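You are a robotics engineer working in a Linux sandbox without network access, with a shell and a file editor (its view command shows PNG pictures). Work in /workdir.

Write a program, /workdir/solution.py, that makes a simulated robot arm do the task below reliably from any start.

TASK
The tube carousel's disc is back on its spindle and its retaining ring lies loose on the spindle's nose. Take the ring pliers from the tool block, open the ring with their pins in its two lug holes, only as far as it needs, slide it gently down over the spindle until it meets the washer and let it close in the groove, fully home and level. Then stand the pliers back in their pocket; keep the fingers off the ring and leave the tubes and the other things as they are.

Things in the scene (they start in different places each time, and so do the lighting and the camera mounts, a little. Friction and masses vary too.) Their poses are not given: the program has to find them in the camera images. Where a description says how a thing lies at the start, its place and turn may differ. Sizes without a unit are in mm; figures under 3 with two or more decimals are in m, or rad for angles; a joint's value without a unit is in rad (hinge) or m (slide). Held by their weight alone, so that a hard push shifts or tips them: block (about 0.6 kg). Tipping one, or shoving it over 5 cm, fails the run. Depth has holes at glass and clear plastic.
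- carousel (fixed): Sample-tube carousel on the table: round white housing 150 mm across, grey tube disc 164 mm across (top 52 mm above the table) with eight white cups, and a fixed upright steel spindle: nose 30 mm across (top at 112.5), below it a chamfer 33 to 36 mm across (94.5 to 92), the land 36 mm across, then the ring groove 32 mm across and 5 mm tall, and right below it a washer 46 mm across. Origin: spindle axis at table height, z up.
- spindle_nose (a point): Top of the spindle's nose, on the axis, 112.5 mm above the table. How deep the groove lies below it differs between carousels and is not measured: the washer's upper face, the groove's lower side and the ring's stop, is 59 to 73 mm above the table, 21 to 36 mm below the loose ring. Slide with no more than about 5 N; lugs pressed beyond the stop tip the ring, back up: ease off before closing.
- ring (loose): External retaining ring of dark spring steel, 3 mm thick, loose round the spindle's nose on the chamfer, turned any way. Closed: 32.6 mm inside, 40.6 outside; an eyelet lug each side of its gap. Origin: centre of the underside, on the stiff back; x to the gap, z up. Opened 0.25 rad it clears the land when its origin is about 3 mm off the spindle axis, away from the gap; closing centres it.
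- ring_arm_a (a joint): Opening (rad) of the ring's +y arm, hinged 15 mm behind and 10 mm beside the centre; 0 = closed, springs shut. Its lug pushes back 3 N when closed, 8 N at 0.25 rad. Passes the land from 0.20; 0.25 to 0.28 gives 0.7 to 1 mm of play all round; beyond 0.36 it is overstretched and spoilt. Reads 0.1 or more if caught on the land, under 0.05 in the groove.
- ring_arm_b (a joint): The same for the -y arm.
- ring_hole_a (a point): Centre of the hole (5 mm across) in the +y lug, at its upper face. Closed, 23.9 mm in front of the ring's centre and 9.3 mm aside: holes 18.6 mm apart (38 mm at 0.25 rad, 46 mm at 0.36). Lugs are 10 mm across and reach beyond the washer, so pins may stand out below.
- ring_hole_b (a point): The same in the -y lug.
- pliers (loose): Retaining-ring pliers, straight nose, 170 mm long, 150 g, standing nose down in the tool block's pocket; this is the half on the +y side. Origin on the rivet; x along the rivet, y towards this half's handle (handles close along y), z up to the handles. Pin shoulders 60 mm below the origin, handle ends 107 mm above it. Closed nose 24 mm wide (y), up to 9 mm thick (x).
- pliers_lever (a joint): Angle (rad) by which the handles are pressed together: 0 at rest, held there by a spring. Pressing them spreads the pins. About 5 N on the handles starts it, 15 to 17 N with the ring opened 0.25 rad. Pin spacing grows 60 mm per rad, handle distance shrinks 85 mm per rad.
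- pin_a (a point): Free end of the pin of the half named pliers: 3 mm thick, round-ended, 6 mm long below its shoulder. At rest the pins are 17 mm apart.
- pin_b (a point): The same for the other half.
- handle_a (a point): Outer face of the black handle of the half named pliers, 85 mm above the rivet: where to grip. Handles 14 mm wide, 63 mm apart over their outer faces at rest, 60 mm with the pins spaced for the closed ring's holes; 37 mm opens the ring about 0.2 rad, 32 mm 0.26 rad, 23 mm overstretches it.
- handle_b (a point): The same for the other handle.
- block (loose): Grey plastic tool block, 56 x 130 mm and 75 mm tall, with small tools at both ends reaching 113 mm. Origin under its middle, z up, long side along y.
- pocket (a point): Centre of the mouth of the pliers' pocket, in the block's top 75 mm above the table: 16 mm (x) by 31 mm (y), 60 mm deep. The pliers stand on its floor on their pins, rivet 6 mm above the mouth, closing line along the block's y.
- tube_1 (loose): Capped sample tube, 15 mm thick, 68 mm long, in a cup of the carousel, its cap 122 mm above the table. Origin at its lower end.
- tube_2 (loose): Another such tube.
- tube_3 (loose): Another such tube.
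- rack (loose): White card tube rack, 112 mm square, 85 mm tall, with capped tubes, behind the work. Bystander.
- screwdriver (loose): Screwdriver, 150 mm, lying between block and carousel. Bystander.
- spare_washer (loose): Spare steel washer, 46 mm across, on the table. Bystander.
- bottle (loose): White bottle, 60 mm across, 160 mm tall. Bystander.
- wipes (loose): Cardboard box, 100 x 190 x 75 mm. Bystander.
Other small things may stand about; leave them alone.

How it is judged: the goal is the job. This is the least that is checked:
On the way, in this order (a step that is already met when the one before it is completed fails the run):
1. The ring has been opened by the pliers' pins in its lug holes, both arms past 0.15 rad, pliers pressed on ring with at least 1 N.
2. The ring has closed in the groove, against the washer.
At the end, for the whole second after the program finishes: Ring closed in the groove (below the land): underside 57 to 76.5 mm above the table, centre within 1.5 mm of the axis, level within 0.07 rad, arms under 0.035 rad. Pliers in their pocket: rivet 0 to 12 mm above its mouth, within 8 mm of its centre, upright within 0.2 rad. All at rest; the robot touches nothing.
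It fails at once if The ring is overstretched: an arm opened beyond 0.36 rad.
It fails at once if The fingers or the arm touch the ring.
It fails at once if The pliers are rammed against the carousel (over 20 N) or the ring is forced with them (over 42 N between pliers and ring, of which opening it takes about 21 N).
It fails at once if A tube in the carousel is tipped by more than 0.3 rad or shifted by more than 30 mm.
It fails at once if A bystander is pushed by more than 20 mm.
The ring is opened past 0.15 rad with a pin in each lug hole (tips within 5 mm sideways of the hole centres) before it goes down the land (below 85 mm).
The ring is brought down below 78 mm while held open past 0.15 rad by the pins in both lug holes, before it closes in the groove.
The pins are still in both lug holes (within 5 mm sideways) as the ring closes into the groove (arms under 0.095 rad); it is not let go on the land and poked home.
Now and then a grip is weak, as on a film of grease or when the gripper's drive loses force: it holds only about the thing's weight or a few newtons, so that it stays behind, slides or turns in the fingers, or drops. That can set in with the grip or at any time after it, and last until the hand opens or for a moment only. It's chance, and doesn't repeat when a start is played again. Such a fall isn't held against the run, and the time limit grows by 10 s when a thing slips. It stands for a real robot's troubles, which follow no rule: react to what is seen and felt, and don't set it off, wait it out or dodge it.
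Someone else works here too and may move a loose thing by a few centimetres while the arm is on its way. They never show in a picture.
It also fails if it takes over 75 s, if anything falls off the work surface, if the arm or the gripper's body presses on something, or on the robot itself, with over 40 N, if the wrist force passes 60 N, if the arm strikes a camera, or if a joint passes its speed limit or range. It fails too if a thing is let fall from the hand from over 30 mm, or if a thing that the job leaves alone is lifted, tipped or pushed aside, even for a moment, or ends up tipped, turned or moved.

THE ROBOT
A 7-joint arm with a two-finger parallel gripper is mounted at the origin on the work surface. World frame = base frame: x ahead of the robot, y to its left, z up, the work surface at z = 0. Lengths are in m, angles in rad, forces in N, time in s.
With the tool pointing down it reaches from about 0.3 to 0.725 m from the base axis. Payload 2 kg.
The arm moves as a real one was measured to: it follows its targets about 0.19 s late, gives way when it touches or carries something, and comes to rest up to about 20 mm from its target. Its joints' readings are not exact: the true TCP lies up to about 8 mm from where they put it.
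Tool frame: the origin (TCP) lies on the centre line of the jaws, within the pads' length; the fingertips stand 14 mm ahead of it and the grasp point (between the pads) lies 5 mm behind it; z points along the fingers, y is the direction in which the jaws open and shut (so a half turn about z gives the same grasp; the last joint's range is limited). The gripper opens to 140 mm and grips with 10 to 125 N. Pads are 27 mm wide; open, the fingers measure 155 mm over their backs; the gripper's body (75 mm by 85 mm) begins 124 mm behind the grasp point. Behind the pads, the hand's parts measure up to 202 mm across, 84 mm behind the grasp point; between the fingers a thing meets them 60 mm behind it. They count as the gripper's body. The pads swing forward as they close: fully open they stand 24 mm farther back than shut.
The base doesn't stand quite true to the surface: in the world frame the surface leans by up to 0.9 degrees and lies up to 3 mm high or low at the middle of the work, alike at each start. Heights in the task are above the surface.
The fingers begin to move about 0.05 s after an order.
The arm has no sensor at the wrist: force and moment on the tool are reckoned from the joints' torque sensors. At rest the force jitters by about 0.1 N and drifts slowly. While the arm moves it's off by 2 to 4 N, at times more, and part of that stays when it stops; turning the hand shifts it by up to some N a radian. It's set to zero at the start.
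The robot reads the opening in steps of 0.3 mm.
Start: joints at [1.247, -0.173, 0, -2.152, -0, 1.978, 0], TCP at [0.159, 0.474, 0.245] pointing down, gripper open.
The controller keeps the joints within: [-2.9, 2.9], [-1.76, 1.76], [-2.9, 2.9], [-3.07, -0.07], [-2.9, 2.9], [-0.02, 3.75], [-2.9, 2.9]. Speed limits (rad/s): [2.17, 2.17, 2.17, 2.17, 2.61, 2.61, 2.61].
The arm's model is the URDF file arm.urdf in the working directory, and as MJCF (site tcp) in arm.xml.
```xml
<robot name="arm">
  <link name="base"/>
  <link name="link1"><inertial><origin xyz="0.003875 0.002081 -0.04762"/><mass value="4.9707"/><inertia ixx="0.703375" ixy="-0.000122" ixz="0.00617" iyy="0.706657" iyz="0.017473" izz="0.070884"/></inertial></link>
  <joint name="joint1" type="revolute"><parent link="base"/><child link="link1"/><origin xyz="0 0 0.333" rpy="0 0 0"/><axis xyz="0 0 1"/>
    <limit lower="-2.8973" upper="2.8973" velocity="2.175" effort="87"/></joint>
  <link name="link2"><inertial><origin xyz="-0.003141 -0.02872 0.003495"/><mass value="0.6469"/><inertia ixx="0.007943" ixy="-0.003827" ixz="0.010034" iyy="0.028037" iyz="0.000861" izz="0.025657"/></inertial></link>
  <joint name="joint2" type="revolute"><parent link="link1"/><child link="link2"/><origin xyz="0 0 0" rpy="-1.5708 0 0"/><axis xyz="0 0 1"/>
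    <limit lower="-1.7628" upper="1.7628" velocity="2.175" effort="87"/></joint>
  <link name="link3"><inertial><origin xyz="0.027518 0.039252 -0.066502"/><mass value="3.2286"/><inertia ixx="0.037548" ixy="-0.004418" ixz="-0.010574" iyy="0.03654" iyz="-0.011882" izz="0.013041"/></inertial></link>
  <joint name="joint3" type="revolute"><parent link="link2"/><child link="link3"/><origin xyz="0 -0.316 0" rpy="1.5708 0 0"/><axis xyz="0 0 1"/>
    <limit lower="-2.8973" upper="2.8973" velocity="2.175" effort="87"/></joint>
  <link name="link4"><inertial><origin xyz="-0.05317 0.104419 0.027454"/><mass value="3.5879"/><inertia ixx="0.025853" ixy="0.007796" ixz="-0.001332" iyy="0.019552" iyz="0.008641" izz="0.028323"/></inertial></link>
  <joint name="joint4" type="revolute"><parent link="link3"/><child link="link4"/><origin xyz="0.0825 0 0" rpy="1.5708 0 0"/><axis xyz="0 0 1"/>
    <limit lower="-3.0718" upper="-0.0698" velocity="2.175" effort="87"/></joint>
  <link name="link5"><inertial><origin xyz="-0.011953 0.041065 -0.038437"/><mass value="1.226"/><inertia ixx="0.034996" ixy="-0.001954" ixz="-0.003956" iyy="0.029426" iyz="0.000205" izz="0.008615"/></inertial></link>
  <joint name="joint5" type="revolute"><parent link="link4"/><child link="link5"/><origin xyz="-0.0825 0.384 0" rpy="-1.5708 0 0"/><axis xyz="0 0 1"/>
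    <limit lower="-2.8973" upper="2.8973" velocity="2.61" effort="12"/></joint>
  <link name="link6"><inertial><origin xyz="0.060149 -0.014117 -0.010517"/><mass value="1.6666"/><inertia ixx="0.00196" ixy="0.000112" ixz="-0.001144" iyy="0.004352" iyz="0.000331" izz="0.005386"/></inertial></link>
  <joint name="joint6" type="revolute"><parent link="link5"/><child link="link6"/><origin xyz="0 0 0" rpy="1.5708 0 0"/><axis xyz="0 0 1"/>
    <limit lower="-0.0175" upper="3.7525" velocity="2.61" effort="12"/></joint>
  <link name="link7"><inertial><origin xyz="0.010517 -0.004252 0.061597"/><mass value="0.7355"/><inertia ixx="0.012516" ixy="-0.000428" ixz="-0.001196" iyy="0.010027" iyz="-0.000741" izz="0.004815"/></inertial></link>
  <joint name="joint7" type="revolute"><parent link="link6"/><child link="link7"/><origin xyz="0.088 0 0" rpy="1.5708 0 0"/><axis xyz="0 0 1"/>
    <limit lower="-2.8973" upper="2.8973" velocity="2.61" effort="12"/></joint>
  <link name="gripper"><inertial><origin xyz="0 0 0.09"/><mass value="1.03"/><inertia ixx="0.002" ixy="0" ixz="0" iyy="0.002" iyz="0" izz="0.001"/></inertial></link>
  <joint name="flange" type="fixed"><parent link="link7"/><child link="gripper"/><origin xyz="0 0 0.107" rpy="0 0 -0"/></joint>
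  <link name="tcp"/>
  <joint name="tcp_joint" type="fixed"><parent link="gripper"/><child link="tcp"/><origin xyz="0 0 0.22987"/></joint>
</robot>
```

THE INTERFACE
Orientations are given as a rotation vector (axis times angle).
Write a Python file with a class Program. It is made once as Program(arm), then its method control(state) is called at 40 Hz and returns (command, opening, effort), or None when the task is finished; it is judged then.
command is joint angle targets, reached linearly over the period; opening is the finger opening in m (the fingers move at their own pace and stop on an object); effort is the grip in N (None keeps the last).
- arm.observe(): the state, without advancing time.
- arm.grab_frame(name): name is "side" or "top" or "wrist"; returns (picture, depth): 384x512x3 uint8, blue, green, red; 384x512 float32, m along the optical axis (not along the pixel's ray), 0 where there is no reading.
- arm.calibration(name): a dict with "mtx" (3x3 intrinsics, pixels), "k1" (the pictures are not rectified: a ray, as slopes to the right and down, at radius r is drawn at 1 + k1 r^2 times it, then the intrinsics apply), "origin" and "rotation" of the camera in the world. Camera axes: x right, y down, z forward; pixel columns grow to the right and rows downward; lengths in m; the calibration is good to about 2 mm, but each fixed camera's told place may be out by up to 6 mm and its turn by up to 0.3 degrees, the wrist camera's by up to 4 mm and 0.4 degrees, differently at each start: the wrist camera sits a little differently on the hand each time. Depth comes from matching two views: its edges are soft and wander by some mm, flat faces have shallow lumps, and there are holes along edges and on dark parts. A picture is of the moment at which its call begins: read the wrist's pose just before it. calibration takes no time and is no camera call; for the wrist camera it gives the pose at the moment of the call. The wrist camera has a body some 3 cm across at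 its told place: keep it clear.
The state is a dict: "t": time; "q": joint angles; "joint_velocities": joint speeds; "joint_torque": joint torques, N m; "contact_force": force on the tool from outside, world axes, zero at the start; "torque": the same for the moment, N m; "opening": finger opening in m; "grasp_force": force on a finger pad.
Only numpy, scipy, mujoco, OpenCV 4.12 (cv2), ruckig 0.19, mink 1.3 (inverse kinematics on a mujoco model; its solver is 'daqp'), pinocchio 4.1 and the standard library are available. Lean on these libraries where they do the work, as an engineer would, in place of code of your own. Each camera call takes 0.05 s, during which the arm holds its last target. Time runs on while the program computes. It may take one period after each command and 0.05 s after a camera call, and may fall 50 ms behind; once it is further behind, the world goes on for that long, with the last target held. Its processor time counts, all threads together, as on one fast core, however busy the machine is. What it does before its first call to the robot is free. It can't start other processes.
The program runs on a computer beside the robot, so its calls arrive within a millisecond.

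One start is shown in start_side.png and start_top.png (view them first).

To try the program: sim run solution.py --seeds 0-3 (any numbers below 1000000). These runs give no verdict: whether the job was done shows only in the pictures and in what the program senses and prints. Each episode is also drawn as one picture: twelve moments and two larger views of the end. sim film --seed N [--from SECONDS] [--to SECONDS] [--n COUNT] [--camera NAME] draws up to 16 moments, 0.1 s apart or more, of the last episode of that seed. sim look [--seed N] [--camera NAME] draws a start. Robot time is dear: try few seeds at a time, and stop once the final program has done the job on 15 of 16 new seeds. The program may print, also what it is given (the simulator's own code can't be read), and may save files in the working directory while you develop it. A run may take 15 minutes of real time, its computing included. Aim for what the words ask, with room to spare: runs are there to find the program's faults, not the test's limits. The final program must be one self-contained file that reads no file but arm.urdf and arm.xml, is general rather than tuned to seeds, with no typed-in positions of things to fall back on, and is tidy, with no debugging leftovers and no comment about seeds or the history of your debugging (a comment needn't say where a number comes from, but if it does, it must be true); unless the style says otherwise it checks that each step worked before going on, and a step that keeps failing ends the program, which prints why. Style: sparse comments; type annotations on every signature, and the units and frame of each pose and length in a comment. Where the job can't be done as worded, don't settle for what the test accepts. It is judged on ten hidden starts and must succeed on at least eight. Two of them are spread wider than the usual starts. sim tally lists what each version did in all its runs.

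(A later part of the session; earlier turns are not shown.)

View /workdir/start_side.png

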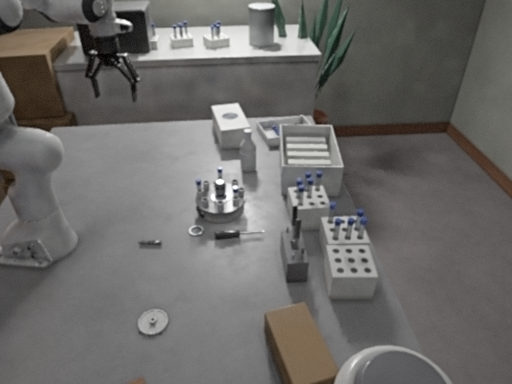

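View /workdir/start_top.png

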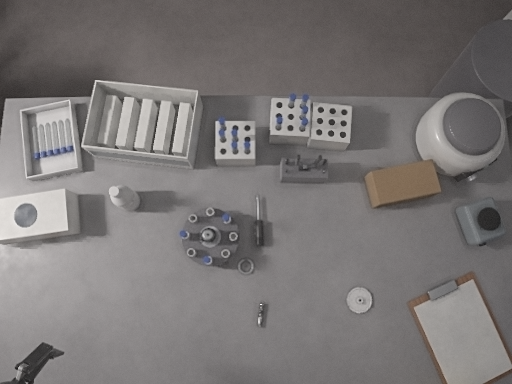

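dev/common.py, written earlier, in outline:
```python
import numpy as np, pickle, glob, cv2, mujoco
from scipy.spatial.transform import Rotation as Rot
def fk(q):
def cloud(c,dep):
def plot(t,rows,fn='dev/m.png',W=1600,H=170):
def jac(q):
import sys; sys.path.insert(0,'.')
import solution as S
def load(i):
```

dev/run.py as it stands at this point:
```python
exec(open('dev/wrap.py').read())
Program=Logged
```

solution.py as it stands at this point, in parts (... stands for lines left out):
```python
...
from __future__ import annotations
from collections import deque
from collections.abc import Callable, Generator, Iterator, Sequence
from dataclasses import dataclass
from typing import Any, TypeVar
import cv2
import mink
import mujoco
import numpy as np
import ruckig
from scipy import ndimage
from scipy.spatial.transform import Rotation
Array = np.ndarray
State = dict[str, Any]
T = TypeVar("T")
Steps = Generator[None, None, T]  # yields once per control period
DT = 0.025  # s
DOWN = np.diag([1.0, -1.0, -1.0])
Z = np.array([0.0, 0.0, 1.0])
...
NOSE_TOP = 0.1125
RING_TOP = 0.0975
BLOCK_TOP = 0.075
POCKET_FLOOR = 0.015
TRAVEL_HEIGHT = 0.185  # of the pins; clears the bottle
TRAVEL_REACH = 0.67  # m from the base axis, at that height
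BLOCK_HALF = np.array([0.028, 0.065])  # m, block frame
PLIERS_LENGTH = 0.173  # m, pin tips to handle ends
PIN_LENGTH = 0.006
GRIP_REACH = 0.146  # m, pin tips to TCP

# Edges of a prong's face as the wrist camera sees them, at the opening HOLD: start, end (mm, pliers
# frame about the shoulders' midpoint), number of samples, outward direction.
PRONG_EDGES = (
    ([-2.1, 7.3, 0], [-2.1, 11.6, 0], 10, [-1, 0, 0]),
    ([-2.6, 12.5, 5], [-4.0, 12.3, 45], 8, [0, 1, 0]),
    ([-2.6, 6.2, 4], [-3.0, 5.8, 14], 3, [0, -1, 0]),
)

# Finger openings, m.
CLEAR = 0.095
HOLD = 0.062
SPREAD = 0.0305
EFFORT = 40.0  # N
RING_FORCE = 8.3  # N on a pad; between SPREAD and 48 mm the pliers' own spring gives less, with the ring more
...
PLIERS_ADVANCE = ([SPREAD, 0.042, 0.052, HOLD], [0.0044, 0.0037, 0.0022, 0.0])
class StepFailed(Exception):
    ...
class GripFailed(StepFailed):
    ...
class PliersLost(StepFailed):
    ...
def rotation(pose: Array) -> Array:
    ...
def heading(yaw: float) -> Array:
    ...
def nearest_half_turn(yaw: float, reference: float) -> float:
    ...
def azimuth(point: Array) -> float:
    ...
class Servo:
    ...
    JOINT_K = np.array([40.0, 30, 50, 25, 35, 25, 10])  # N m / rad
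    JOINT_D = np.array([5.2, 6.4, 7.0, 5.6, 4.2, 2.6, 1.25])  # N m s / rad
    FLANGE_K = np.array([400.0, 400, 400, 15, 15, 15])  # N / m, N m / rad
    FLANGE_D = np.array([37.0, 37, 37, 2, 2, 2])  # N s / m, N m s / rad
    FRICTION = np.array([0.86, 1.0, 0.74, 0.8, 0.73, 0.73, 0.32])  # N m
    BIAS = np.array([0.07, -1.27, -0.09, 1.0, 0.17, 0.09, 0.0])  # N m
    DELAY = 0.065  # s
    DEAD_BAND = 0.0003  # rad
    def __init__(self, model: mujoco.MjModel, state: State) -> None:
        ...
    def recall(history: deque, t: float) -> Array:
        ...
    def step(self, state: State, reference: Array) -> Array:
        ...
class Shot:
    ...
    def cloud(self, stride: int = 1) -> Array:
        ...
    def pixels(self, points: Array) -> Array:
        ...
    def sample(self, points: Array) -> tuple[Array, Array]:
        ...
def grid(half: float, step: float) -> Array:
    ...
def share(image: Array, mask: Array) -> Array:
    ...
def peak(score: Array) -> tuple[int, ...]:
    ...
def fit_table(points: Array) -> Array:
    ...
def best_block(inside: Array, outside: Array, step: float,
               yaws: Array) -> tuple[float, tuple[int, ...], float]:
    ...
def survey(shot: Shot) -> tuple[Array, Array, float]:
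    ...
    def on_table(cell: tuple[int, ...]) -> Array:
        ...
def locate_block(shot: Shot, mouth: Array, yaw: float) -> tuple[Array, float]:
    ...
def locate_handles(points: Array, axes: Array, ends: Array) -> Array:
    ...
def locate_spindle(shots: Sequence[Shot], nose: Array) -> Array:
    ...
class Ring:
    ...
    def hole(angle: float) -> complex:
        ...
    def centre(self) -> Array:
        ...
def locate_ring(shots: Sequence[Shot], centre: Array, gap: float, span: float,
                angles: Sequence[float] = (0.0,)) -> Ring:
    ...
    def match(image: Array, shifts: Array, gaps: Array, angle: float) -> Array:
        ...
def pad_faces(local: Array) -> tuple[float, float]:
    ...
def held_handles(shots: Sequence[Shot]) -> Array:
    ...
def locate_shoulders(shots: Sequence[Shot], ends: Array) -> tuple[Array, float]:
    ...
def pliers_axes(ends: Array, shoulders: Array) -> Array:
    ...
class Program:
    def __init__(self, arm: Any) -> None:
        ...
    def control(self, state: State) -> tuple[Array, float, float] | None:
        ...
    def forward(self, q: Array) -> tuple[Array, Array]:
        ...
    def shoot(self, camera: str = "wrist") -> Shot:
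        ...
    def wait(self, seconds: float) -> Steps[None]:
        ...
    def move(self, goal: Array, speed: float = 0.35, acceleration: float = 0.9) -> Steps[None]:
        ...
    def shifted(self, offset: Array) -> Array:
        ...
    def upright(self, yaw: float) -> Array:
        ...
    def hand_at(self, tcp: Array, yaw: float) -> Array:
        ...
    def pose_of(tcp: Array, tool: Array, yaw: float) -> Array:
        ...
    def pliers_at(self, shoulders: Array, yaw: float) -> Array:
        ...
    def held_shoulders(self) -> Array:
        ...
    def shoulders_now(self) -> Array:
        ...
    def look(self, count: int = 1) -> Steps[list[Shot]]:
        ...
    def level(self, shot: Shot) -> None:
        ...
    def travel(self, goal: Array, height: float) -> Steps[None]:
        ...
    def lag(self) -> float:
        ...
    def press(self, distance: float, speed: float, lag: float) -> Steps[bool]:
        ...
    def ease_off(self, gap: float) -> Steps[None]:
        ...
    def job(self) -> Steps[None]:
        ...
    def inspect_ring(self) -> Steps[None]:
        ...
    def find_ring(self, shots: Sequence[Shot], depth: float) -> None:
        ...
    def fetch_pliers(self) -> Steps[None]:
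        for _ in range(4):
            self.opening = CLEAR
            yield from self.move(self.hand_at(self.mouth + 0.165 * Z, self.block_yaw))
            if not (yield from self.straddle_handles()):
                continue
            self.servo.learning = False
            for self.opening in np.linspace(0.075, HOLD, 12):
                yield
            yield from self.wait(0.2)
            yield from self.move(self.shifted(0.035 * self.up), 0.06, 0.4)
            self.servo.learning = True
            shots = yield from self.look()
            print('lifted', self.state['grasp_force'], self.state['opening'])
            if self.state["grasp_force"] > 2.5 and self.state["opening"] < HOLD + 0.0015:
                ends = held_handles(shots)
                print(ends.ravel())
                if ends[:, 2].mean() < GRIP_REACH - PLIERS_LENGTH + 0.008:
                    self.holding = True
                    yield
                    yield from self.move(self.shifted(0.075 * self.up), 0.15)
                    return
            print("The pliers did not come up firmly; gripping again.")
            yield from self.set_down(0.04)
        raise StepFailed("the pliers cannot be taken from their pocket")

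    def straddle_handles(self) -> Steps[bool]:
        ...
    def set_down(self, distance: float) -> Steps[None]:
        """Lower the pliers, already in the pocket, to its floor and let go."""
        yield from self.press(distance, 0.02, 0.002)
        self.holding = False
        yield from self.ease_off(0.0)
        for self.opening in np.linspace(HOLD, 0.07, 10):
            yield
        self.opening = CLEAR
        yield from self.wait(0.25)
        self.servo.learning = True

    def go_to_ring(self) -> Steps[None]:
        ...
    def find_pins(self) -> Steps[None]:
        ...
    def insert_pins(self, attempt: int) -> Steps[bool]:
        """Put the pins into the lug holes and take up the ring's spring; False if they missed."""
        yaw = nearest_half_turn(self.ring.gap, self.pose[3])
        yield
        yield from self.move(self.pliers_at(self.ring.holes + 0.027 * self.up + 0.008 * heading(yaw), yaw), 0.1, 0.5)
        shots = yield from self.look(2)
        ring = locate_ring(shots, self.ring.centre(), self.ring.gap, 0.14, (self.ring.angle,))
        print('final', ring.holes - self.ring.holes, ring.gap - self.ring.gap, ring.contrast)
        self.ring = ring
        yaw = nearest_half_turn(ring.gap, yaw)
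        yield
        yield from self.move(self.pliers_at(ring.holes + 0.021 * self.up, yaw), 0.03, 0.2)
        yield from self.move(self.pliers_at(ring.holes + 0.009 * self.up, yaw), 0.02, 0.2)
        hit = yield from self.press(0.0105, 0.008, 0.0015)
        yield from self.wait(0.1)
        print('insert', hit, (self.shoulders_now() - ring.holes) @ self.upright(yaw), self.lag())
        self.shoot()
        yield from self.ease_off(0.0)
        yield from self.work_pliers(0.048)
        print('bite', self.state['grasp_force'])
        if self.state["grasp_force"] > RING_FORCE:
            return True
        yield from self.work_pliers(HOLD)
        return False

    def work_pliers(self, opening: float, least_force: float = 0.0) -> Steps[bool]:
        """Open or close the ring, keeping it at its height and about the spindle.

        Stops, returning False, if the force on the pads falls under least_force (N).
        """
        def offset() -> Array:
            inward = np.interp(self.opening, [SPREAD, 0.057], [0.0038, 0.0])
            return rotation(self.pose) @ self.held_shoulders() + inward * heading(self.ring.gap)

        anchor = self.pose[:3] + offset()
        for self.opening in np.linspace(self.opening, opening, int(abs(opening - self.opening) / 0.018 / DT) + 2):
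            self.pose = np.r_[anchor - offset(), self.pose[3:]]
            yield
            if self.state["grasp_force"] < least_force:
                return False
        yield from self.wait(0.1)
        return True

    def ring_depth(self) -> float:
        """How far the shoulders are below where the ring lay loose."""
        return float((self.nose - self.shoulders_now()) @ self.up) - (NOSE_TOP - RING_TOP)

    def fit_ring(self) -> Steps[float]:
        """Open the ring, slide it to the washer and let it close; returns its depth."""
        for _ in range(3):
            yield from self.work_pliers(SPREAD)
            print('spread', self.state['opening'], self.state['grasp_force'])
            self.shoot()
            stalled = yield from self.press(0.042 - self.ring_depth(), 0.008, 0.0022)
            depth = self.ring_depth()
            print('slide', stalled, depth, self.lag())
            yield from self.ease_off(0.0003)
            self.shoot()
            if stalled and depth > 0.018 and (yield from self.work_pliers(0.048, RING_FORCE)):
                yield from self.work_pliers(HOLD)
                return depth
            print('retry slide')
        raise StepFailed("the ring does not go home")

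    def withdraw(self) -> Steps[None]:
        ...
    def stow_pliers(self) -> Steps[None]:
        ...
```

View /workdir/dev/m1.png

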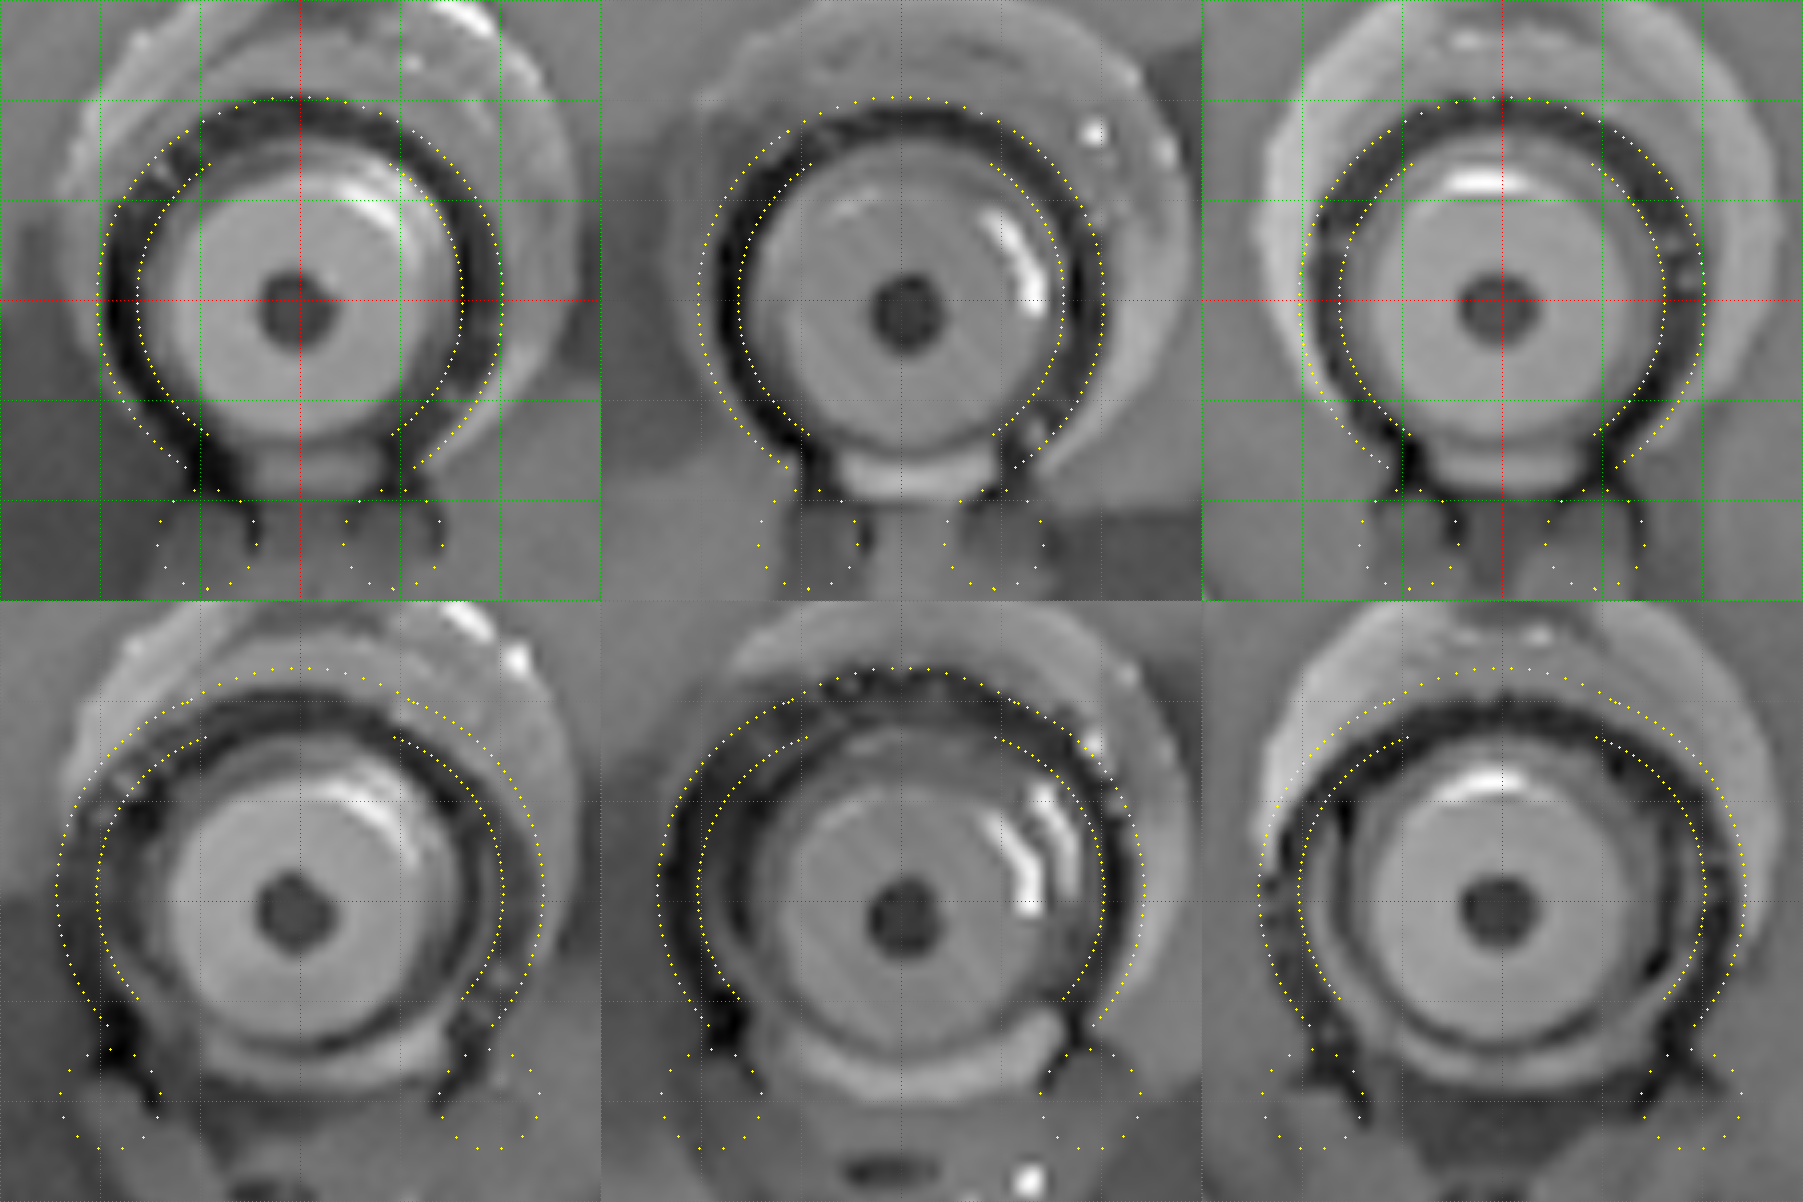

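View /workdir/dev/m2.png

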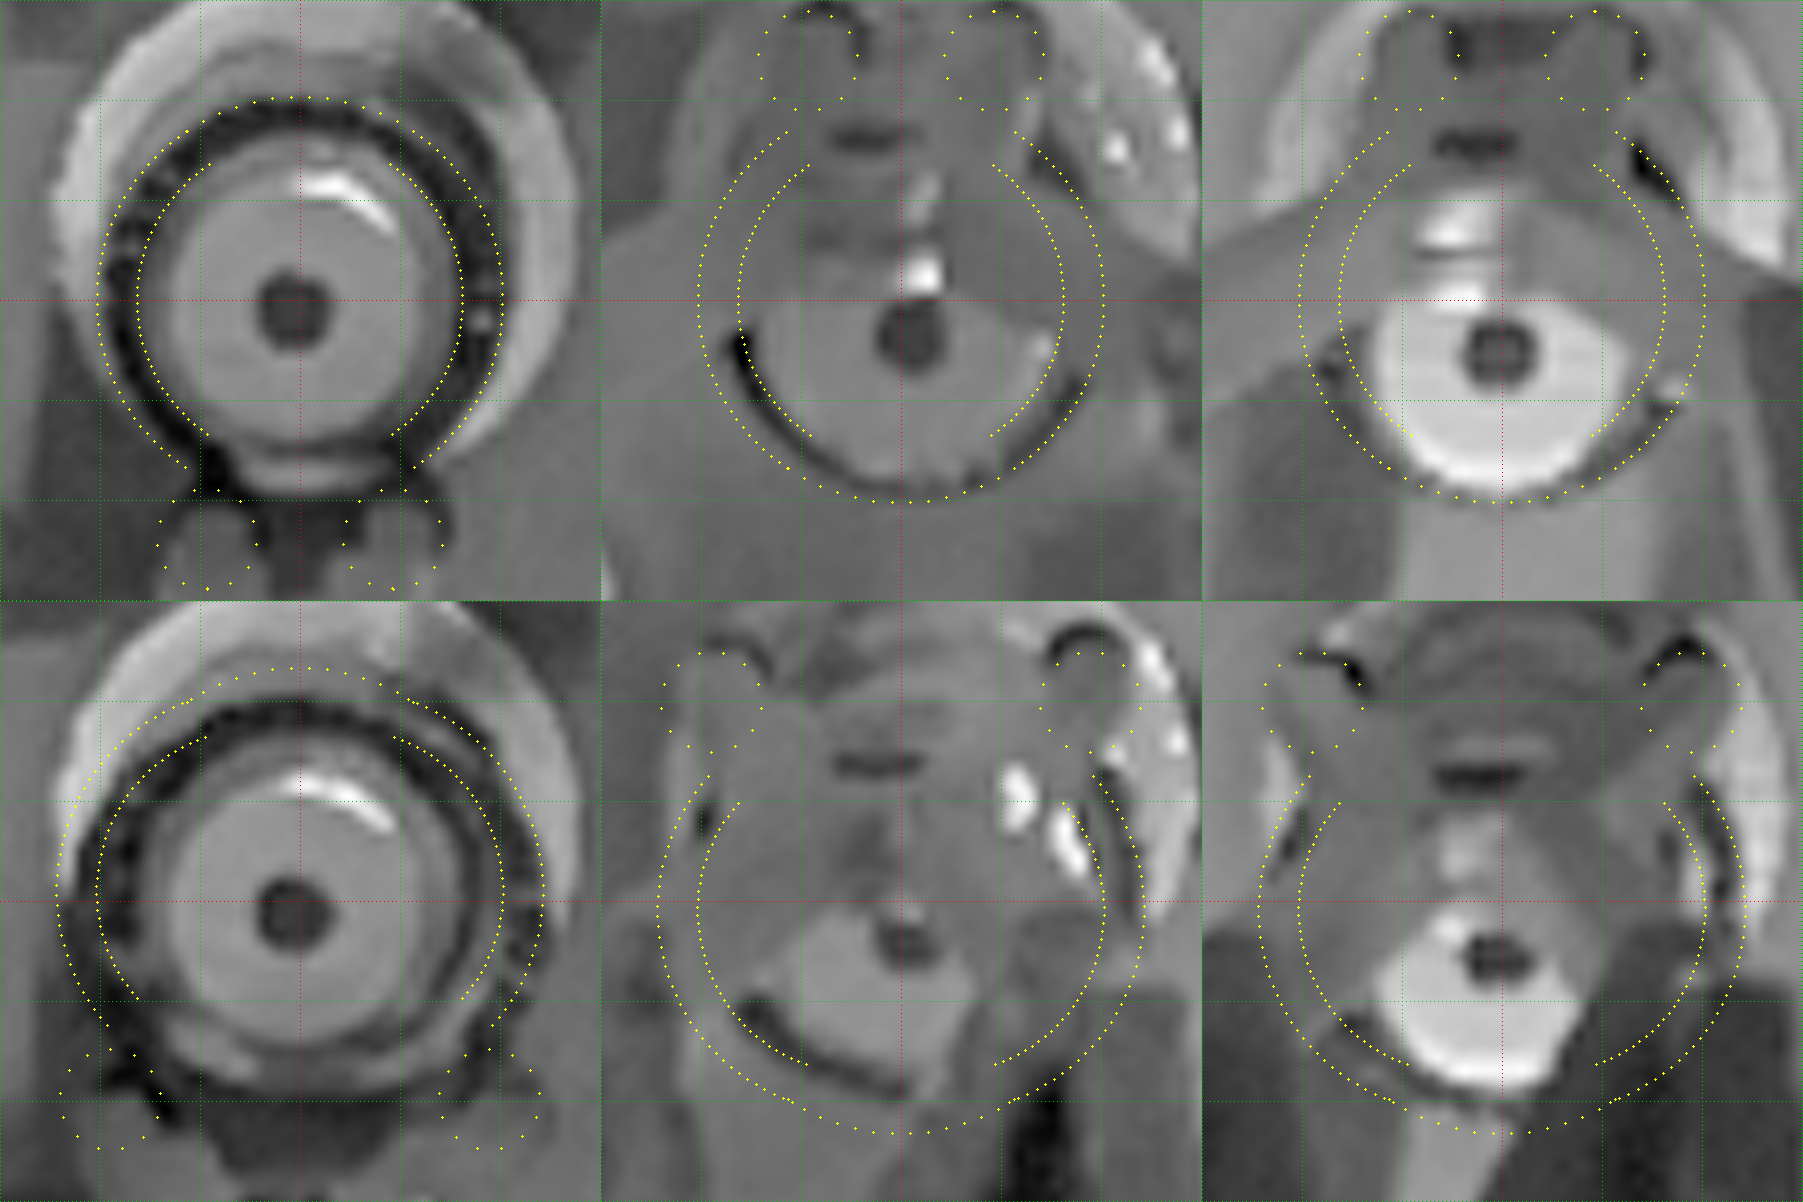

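```bash
cd /workdir; cat > dev/a.py <<'E'
from common import *
ids='410110 392558 417004 393607 402531 429692 389389 424520'.split()
rows=[];cols=[]
for i in ids:
    L,F=load(i)
    a=[f for f in F if f[2].endswith('insert_pins')][0]; b,c=[f for f in F if f[2].endswith('fit_ring')][:2]
    R=a[3].tool; tip=lambda q:(lambda p,R:p+R[:,2]*.14)(*fk(q))
    K=[l for l in L if a[0]-1.5<l['t']<b[0]+.5][:170]
    E=np.array([(tip(l['q'])-tip(l['due']))@R for l in K])*1e3; E=np.r_[E,np.zeros((170-len(E),3))]
    print(i,((b[3].tcp+b[3].tool[:,2]*.14-a[3].tcp-R[:,2]*.14)@R*1e3).round(1))
    rows.append((i,np.c_[E,np.where(np.arange(170)%169==0,1.5,-1.5)]))
    d0=[f for f in F if f[2].endswith('insert_pins/look')][0]; e=[f for f in F if f[2].endswith('job/look')][-1]
    o=[]
    for f in (d0,a,b,c,e):
        I=cv2.cvtColor(zoom(f[3].grey[174:194,236:258]**.7,10),cv2.COLOR_GRAY2BGR); I[::20,::3]=(0,0,255); o.append(I)
    cols.append(np.hstack(o))
cv2.imwrite('dev/m1.png',np.vstack(cols))
plot(np.arange(170)*.025,rows,H=120,W=1200)
E
python dev/a.py
```

View /workdir/dev/m1.png

View /workdir/dev/m.png

```text
410110 [ 3.2  0.3 -4.3]
392558 [-3.5  0.1 -4.8]
417004 [-2.2 -0.9 -4.6]
393607 [-3.4 -0.1 -4.7]
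402531 [-4.3  0.4 -4. ]
429692 [ 3.6  0.4 -4.1]
389389 [-3.2 -0.4 -5. ]
424520 [ 3.7 -0.1 -4.4]
```

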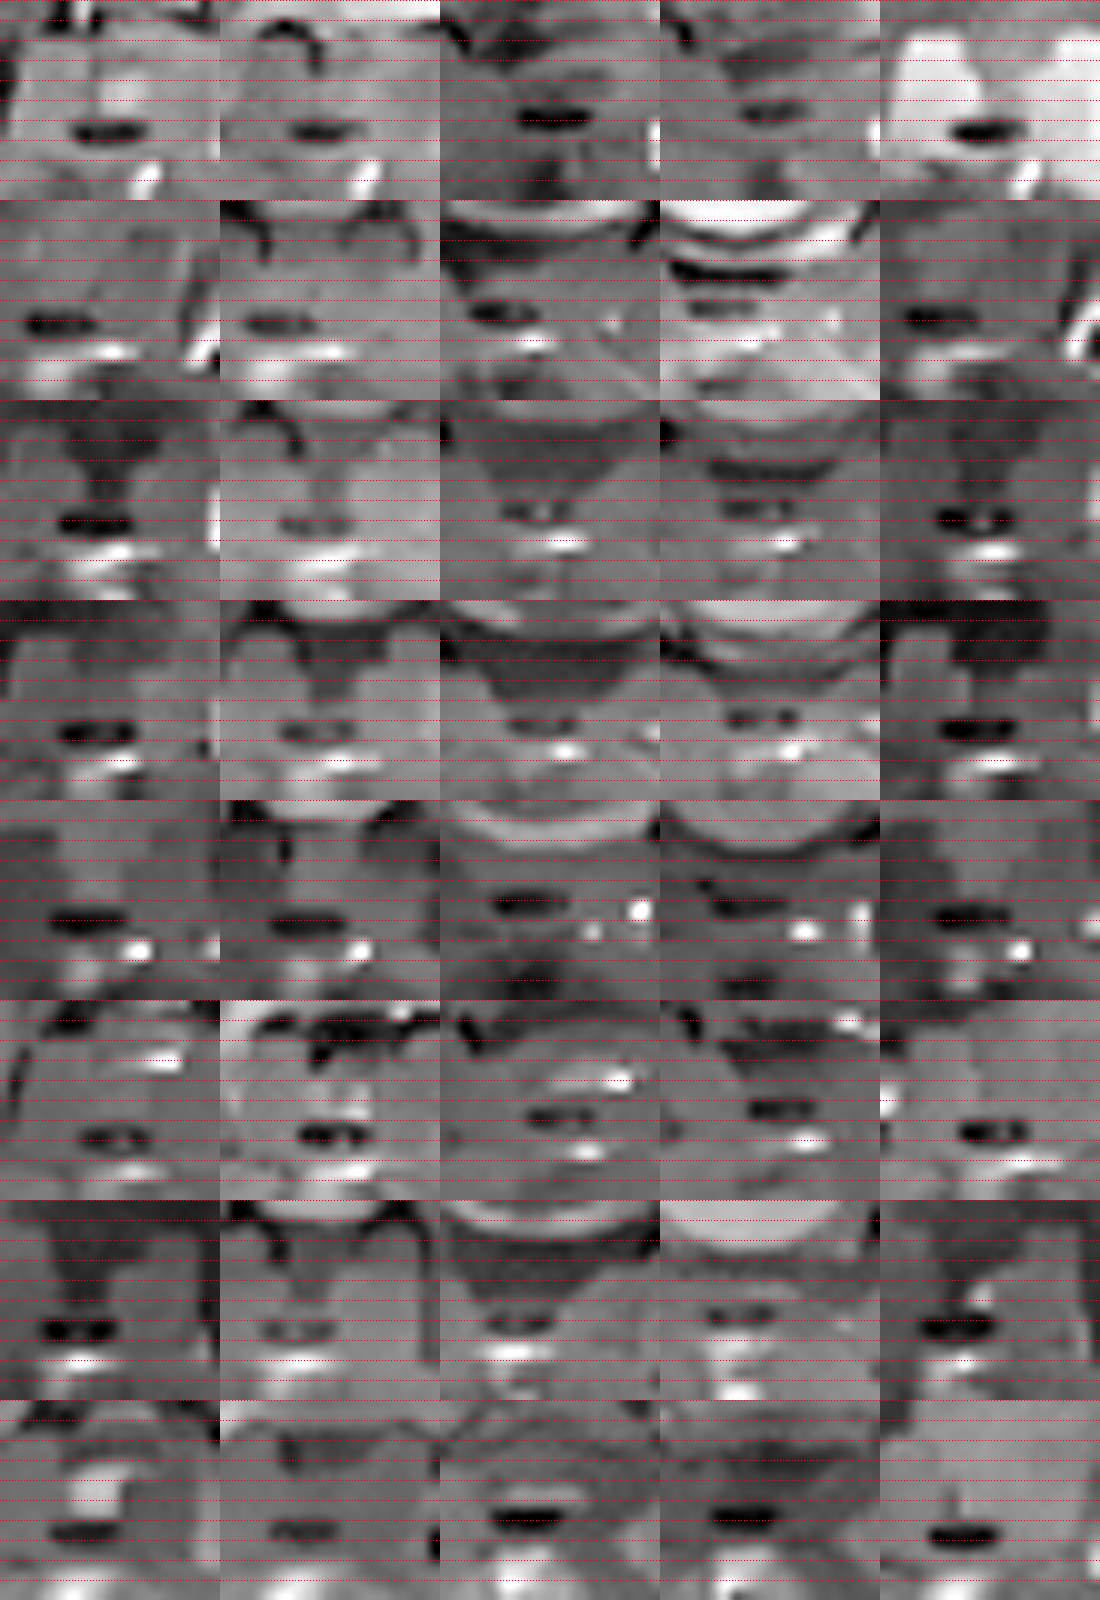

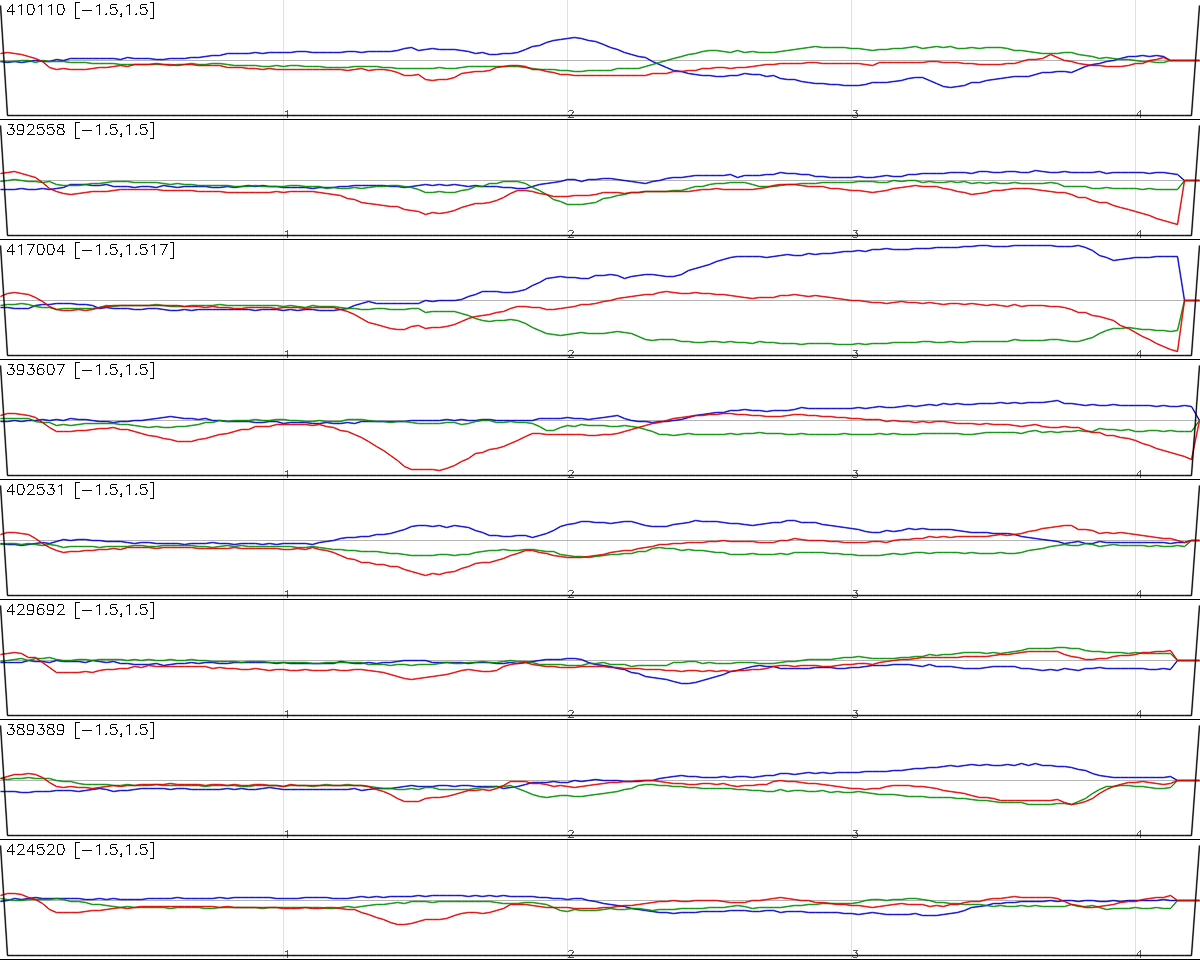

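```bash
cd /workdir; python - <<'E'
s=open('solution.py').read()
s=s.replace("([-2.1, 7.3, 0], [-2.1, 11.6, 0]","([-2.5, 7.3, 0], [-2.5, 11.6, 0]")
a=s.index('    def work_pliers'); b=s.index('    def ring_depth')
s=s[:a]+'''    def work_pliers(self, opening: float, rise: float = 0.0, least_force: float = 0.0) -> Steps[bool]:
        """Open or close the ring, keeping it about the spindle and raising it by rise (m).

        Stops, returning False, if the force on the pads falls under least_force (N).
        """
        def offset() -> Array:
            inward = np.interp(self.opening, [SPREAD, 0.046, 0.057], [0.004, 0.001, 0.0])
            return rotation(self.pose) @ self.held_shoulders() + inward * heading(self.ring.gap)

        anchor, count = self.pose[:3] + offset(), int(abs(opening - self.opening) / 0.018 / DT) + 2
        for i, self.opening in enumerate(np.linspace(self.opening, opening, count)):
            self.pose = np.r_[anchor - offset() + min(2 * i / count, 1) * rise * self.up, self.pose[3:]]
            yield
            if self.state["grasp_force"] < least_force:
                return False
        yield from self.wait(0.1)
        return True

'''+s[b:]
s=s.replace('''            yield from self.work_pliers(SPREAD)
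''','''            self.servo.learning = True
            yield from self.work_pliers(SPREAD, 0.003)
            yield from self.wait(0.3)
''').replace("self.work_pliers(0.048, RING_FORCE)","self.work_pliers(0.048, least_force=RING_FORCE)").replace("0.008, 0.0022)","0.008, 0.0026)")
s=s.replace("hit = yield from self.press(0.0105,","hit = yield from self.press(0.010,")
open('solution.py','w').write(s)
E
cat > dev/lags.py <<'E'
from common import *
rows=[]
for i in sys.argv[1:]:
    L,F=load(i); K=[l for l in L if l['tag'].endswith('fit_ring/press')][:240]
    if not K: continue
    R=fk(K[0]['q'])[1]*[1,-1,-1]
    E=np.array([np.r_[(fk(l['q'])[0]-fk(l['due'])[0])@R*1e3,l['grasp_force']-K[0]['grasp_force']] for l in K]); E=np.r_[E,np.zeros((240-len(E),4))]; rows.append((i,np.c_[E,np.where(np.arange(240)%239==0,3.5,-1)]))
plot(np.arange(240)*.2,rows,H=90,W=1200)
E
sim run dev/run.py --seeds 3,4,6,10-14 | tee dev/out.txt | grep -v -e straddle -e 'peaks' -e printed -e drawn -e '^    \[' -e block | cut -c1-170; python dev/lags.py $(awk '/ id /{print $2}' dev/out.txt)
```

View /workdir/dev/m.png

```text
seed 3: ran (43.38 s, 0.28 s of it while the program computed)
    ring Ring(holes=array([ 0.5088, -0.3015,  0.0972]), gap=-1.3015926535897857, angle=0.0, contrast=0.4771735370159149)
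    lifted 4.024976924119983 0.061984
    pins [-0.0021  0.0306 -0.0257 -0.0018 -0.0306 -0.0261] [-0.0015 -0.0008  0.1394] 0.647117555141449 [-0.003   0.0048 -1.    ] [ 1.      0.0045 -0.003 ]
    ring [0.0006 0.0002 0.    ] Ring(holes=array([ 0.507 , -0.3045,  0.0975]), gap=-1.3295926535897853, angle=0.0, contrast=0.44191038608551025)
    final [0.0003 0.0007 0.    ] 0.01200000000000001 0.43660902976989746
    insert False [-0.0001  0.0002 -0.0002] 0.0007636690557093839
    bite 10.236661854141857
    spread 0.030992 14.080326408147812
    slide True 0.02737738408619881 0.002664772921207863
    ring [-0.0004  0.0002  0.    ] Ring(holes=array([ 0.5064, -0.3046,  0.0698]), gap=-1.3105926535897847, angle=np.float64(0.0), contrast=0.5230191349983215)
    in False -0.0005516645426464188
    stow [ 0.0005  0.0005 -0.0526]
    end [ 0.0017 -0.0278  0.113   0.0019  0.0262  0.1128]
    id 417004
seed 4: ran (40.33 s, 0.18 s of it while the program computed)
    ring Ring(holes=array([0.5664, 0.0724, 0.0949]), gap=-1.150592653589785, angle=0.0, contrast=0.2720239460468292)
    lifted 4.040298851032276 0.061984
    pins [-0.0004  0.0307 -0.0258 -0.0012 -0.0306 -0.0267] [-0.0005 -0.0021  0.139 ] 0.5071099996566772 [-0.0018  0.0127 -0.9999] [ 0.9999 -0.0129 -0.002 ]
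    ring [0.0004 0.0002 0.    ] Ring(holes=array([0.5664, 0.0693, 0.0947]), gap=-1.1625926535897846, angle=0.0, contrast=0.2742919921875)
    final [-0.0003  0.0002  0.    ] -0.0040000000000000036 0.22350028157234192
    insert False [-0.0001  0.0001 -0.0002] 0.0008349216018586586
    bite 11.018449432449415
    spread 0.030992 15.436828373931348
    slide True 0.021717347457000886 0.002626159415185272
    ring [-0.0002  0.0006  0.    ] Ring(holes=array([0.5658, 0.0695, 0.0727]), gap=-1.156592653589784, angle=np.float64(0.0), contrast=0.33703333139419556)
    in False -0.0004609068514007413
    stow [ 0.0007  0.0002 -0.0524]
    end [ 0.0055 -0.0283  0.113   0.0053  0.0264  0.1124]
    id 393607
seed 6: ran (43.03 s, 0.2 s of it while the program computed)
    ring Ring(holes=array([0.4483, 0.2701, 0.1042]), gap=2.804407346410231, angle=0.0, contrast=0.6063506007194519)
    lifted 4.0342497755773365 0.061984
    pins [-0.0005  0.0294 -0.0248 -0.0007 -0.0317 -0.0257] [-0.     -0.0034  0.14  ] 0.4896804690361023 [-0.0036  0.0133 -0.9999] [ 1.     -0.0036 -0.0037]
    ring [ 0.0002 -0.0002  0.    ] Ring(holes=array([0.4506, 0.267 , 0.1051]), gap=2.7874073464102316, angle=0.0, contrast=0.5874924659729004)
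    final [-0.0007  0.0009  0.    ] 0.01200000000000001 0.43967652320861816
    insert False [-0.0001  0.0001 -0.0006] 0.00043128858909473566
    bite 9.891751260438468
    spread 0.030992 13.427201751619577
    slide True 0.03218985431403792 0.0034129637862470824
    ring [0.0002 0.0002 0.    ] Ring(holes=array([0.4512, 0.2666, 0.0723]), gap=2.822407346410232, angle=np.float64(0.0), contrast=0.6027789115905762)
    in False -0.0004343986194153243
    stow [ 0.0007 -0.     -0.0542]
    end [ 0.0073 -0.0283  0.1112  0.0089  0.0254  0.1114]
    id 429692
seed 10: ran (42.38 s, 0.23 s of it while the program computed)
    ring Ring(holes=array([0.5407, 0.2323, 0.0973]), gap=-2.5425926535897907, angle=0.0, contrast=0.35768866539001465)
    lifted 4.034782551170792 0.061984
    pins [ 0.0002  0.0335 -0.0256 -0.0001 -0.0283 -0.0265] [-0.0003 -0.0001  0.1392] 0.4356774687767029 [ 0.0024  0.0163 -0.9999] [ 1.     -0.005   0.0023]
    ring [-0.0004  0.0002  0.    ] Ring(holes=array([0.5422, 0.2323, 0.0969]), gap=-2.51659265358979, angle=0.0, contrast=0.35439959168434143)
    final [-0.0002 -0.0002  0.    ] -0.01200000000000001 0.2849274277687073
    insert False [-0.      0.0002  0.0004] 0.0013505110540360345
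    bite 10.917720668949187
    spread 0.030992 14.974341355009528
    slide True 0.02812741331054852 0.0027126415116891693
    ring [-0.0002  0.0002  0.    ] Ring(holes=array([0.5436, 0.2316, 0.0692]), gap=-2.4595926535897896, angle=np.float64(0.0), contrast=0.3354683518409729)
    in False -0.0005187050097643477
    stow [ 0.002  -0.0008 -0.0518]
    end [ 0.0082 -0.0298  0.1125  0.0064  0.0252  0.113 ]
    id 429343
seed 11: ran (40.7 s, 0.17 s of it while the program computed)
    ring Ring(holes=array([ 0.456 , -0.1072,  0.0952]), gap=-2.4835926535897905, angle=0.0, contrast=0.31240296363830566)
    lifted 4.029712526971707 0.061984
    pins [-0.0028  0.0297 -0.0254 -0.0017 -0.0315 -0.0253] [-0.0025 -0.0016  0.1399] 0.5408836007118225 [ 0.0012  0.0042 -1.    ] [0.9998 0.0185 0.0013]
    ring [-0.0006 -0.0002  0.    ] Ring(holes=array([ 0.4535, -0.1055,  0.0953]), gap=-2.46059265358979, angle=0.0, contrast=0.2145991325378418)
    final [-0.0004  0.0001  0.    ] -0.015000000000000124 0.40019097924232483
    insert False [-0.      0.     -0.0005] 0.00046903752069202525
    bite 10.761005294698407
    spread 0.030992 14.719840018660761
    slide True 0.02224455076159569 0.0026910361659951225
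    ring [-0.0004  0.0004  0.    ] Ring(holes=array([ 0.454 , -0.1053,  0.0732]), gap=-2.4335926535897894, angle=np.float64(0.0), contrast=0.392657607793808)
    in False -0.0005048878992060091
    stow [ 0.0006  0.0005 -0.0522]
    end [ 0.002  -0.0271  0.1133  0.0009  0.0269  0.1132]
    id 399497
seed 12: ran (40.83 s, 0.28 s of it while the program computed)
    ring Ring(holes=array([ 0.5298, -0.1601,  0.0994]), gap=-0.4775926535897822, angle=0.0, contrast=0.2764323353767395)
    lifted 4.020974199172542 0.061984
    pins [-0.0021  0.031  -0.0253 -0.0017 -0.0308 -0.0255] [-0.0013  0.0001  0.1399] 0.32658180594444275 [-0.0036  0.     -1.    ] [ 1.      0.0068 -0.0036]
    ring [-0.0002 -0.0002  0.    ] Ring(holes=array([ 0.5298, -0.1625,  0.0992]), gap=-0.47859265358978154, angle=0.0, contrast=0.29271990060806274)
    final [-0.0002  0.0007  0.    ] 0.004000000000000115 0.3269660770893097
    insert False [ 0.0004  0.0004 -0.0002] 0.0007531980897747902
    bite 10.13827309012413
    spread 0.030992 13.869821587577462
    slide True 0.026737857743039467 0.0026161534001914975
    ring [-0.0004  0.0002  0.    ] Ring(holes=array([ 0.5291, -0.1631,  0.0724]), gap=-0.5265926535897808, angle=np.float64(0.0), contrast=0.5573056936264038)
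    in False -0.0004844882715795371
    stow [ 0.0019  0.0011 -0.0521]
    end [ 0.0017 -0.0273  0.1129  0.0017  0.0266  0.1126]
    id 412161
seed 13: ran (42.7 s, 0.23 s of it while the program computed)
    ring Ring(holes=array([ 0.5063, -0.1256,  0.0971]), gap=-0.08959265358978055, angle=0.0, contrast=0.34684181213378906)
    lifted 4.047267608984839 0.061984
    pins [-0.0017  0.0288 -0.0265 -0.0017 -0.0328 -0.026 ] [-0.0015  0.      0.1391] 0.5770300030708313 [-0.0012 -0.0121 -0.9999] [ 1.     -0.0013 -0.0012]
    ring [0.     0.0002 0.    ] Ring(holes=array([ 0.5059, -0.1269,  0.0969]), gap=-0.09059265358977991, angle=0.0, contrast=0.3313215970993042)
    final [0.     0.0003 0.    ] 0.004000000000000087 0.3230513334274292
    insert False [ 0.0004  0.0001 -0.0001] 0.0009209525363772619
    bite 10.346288139699027
    spread 0.030992 14.33049197162859
    slide True 0.008606083483424575 0.00464877838685145
    retry slide
    spread 0.030992 14.184253524290398
    slide True 0.02140830340435039 0.0027715919043229376
    ring [-0.0008 -0.      0.    ] Ring(holes=array([ 0.5051, -0.1271,  0.0753]), gap=-0.1035926535897792, angle=np.float64(0.0), contrast=0.4963633418083191)
    in False -0.0004656372884832689
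    stow [ 0.0002  0.0002 -0.0515]
    end [ 0.0013 -0.0257  0.1137  0.0006  0.0286  0.1135]
    id 426831
seed 14: ran (43.23 s, 0.21 s of it while the program computed)
    ring Ring(holes=array([ 0.5212, -0.2276,  0.0961]), gap=-1.4225926535897861, angle=0.0, contrast=0.33646541833877563)
    lifted 4.015408008017403 0.061984
    pins [-0.0004  0.03   -0.0259 -0.0001 -0.0316 -0.0262] [-0.001  -0.0011  0.1393] 0.7223358154296875 [ 0.0048  0.0018 -1.    ] [1.     0.0052 0.0048]
    ring [0.0002 0.0004 0.    ] Ring(holes=array([ 0.5186, -0.232 ,  0.0954]), gap=-1.4315926535897856, angle=0.0, contrast=0.3593830466270447)
    final [0.0001 0.0004 0.    ] 0.01200000000000001 0.3150343894958496
    insert False [0.0001 0.0004 0.0001] 0.0011261153559493637
    bite 10.455942302942276
    spread 0.030992 14.40344901595381
    slide True 0.03255930656347575 0.0026204939535584837
    ring [0.0002 0.0004 0.    ] Ring(holes=array([ 0.5186, -0.232 ,  0.0628]), gap=-1.436592653589785, angle=np.float64(0.0), contrast=0.25442829728126526)
    in False -0.000442186961474048
    stow [ 0.0008  0.0001 -0.0517]
    end [ 0.0069 -0.0279  0.1133  0.0065  0.0274  0.1133]
    id 423718
8 run
```

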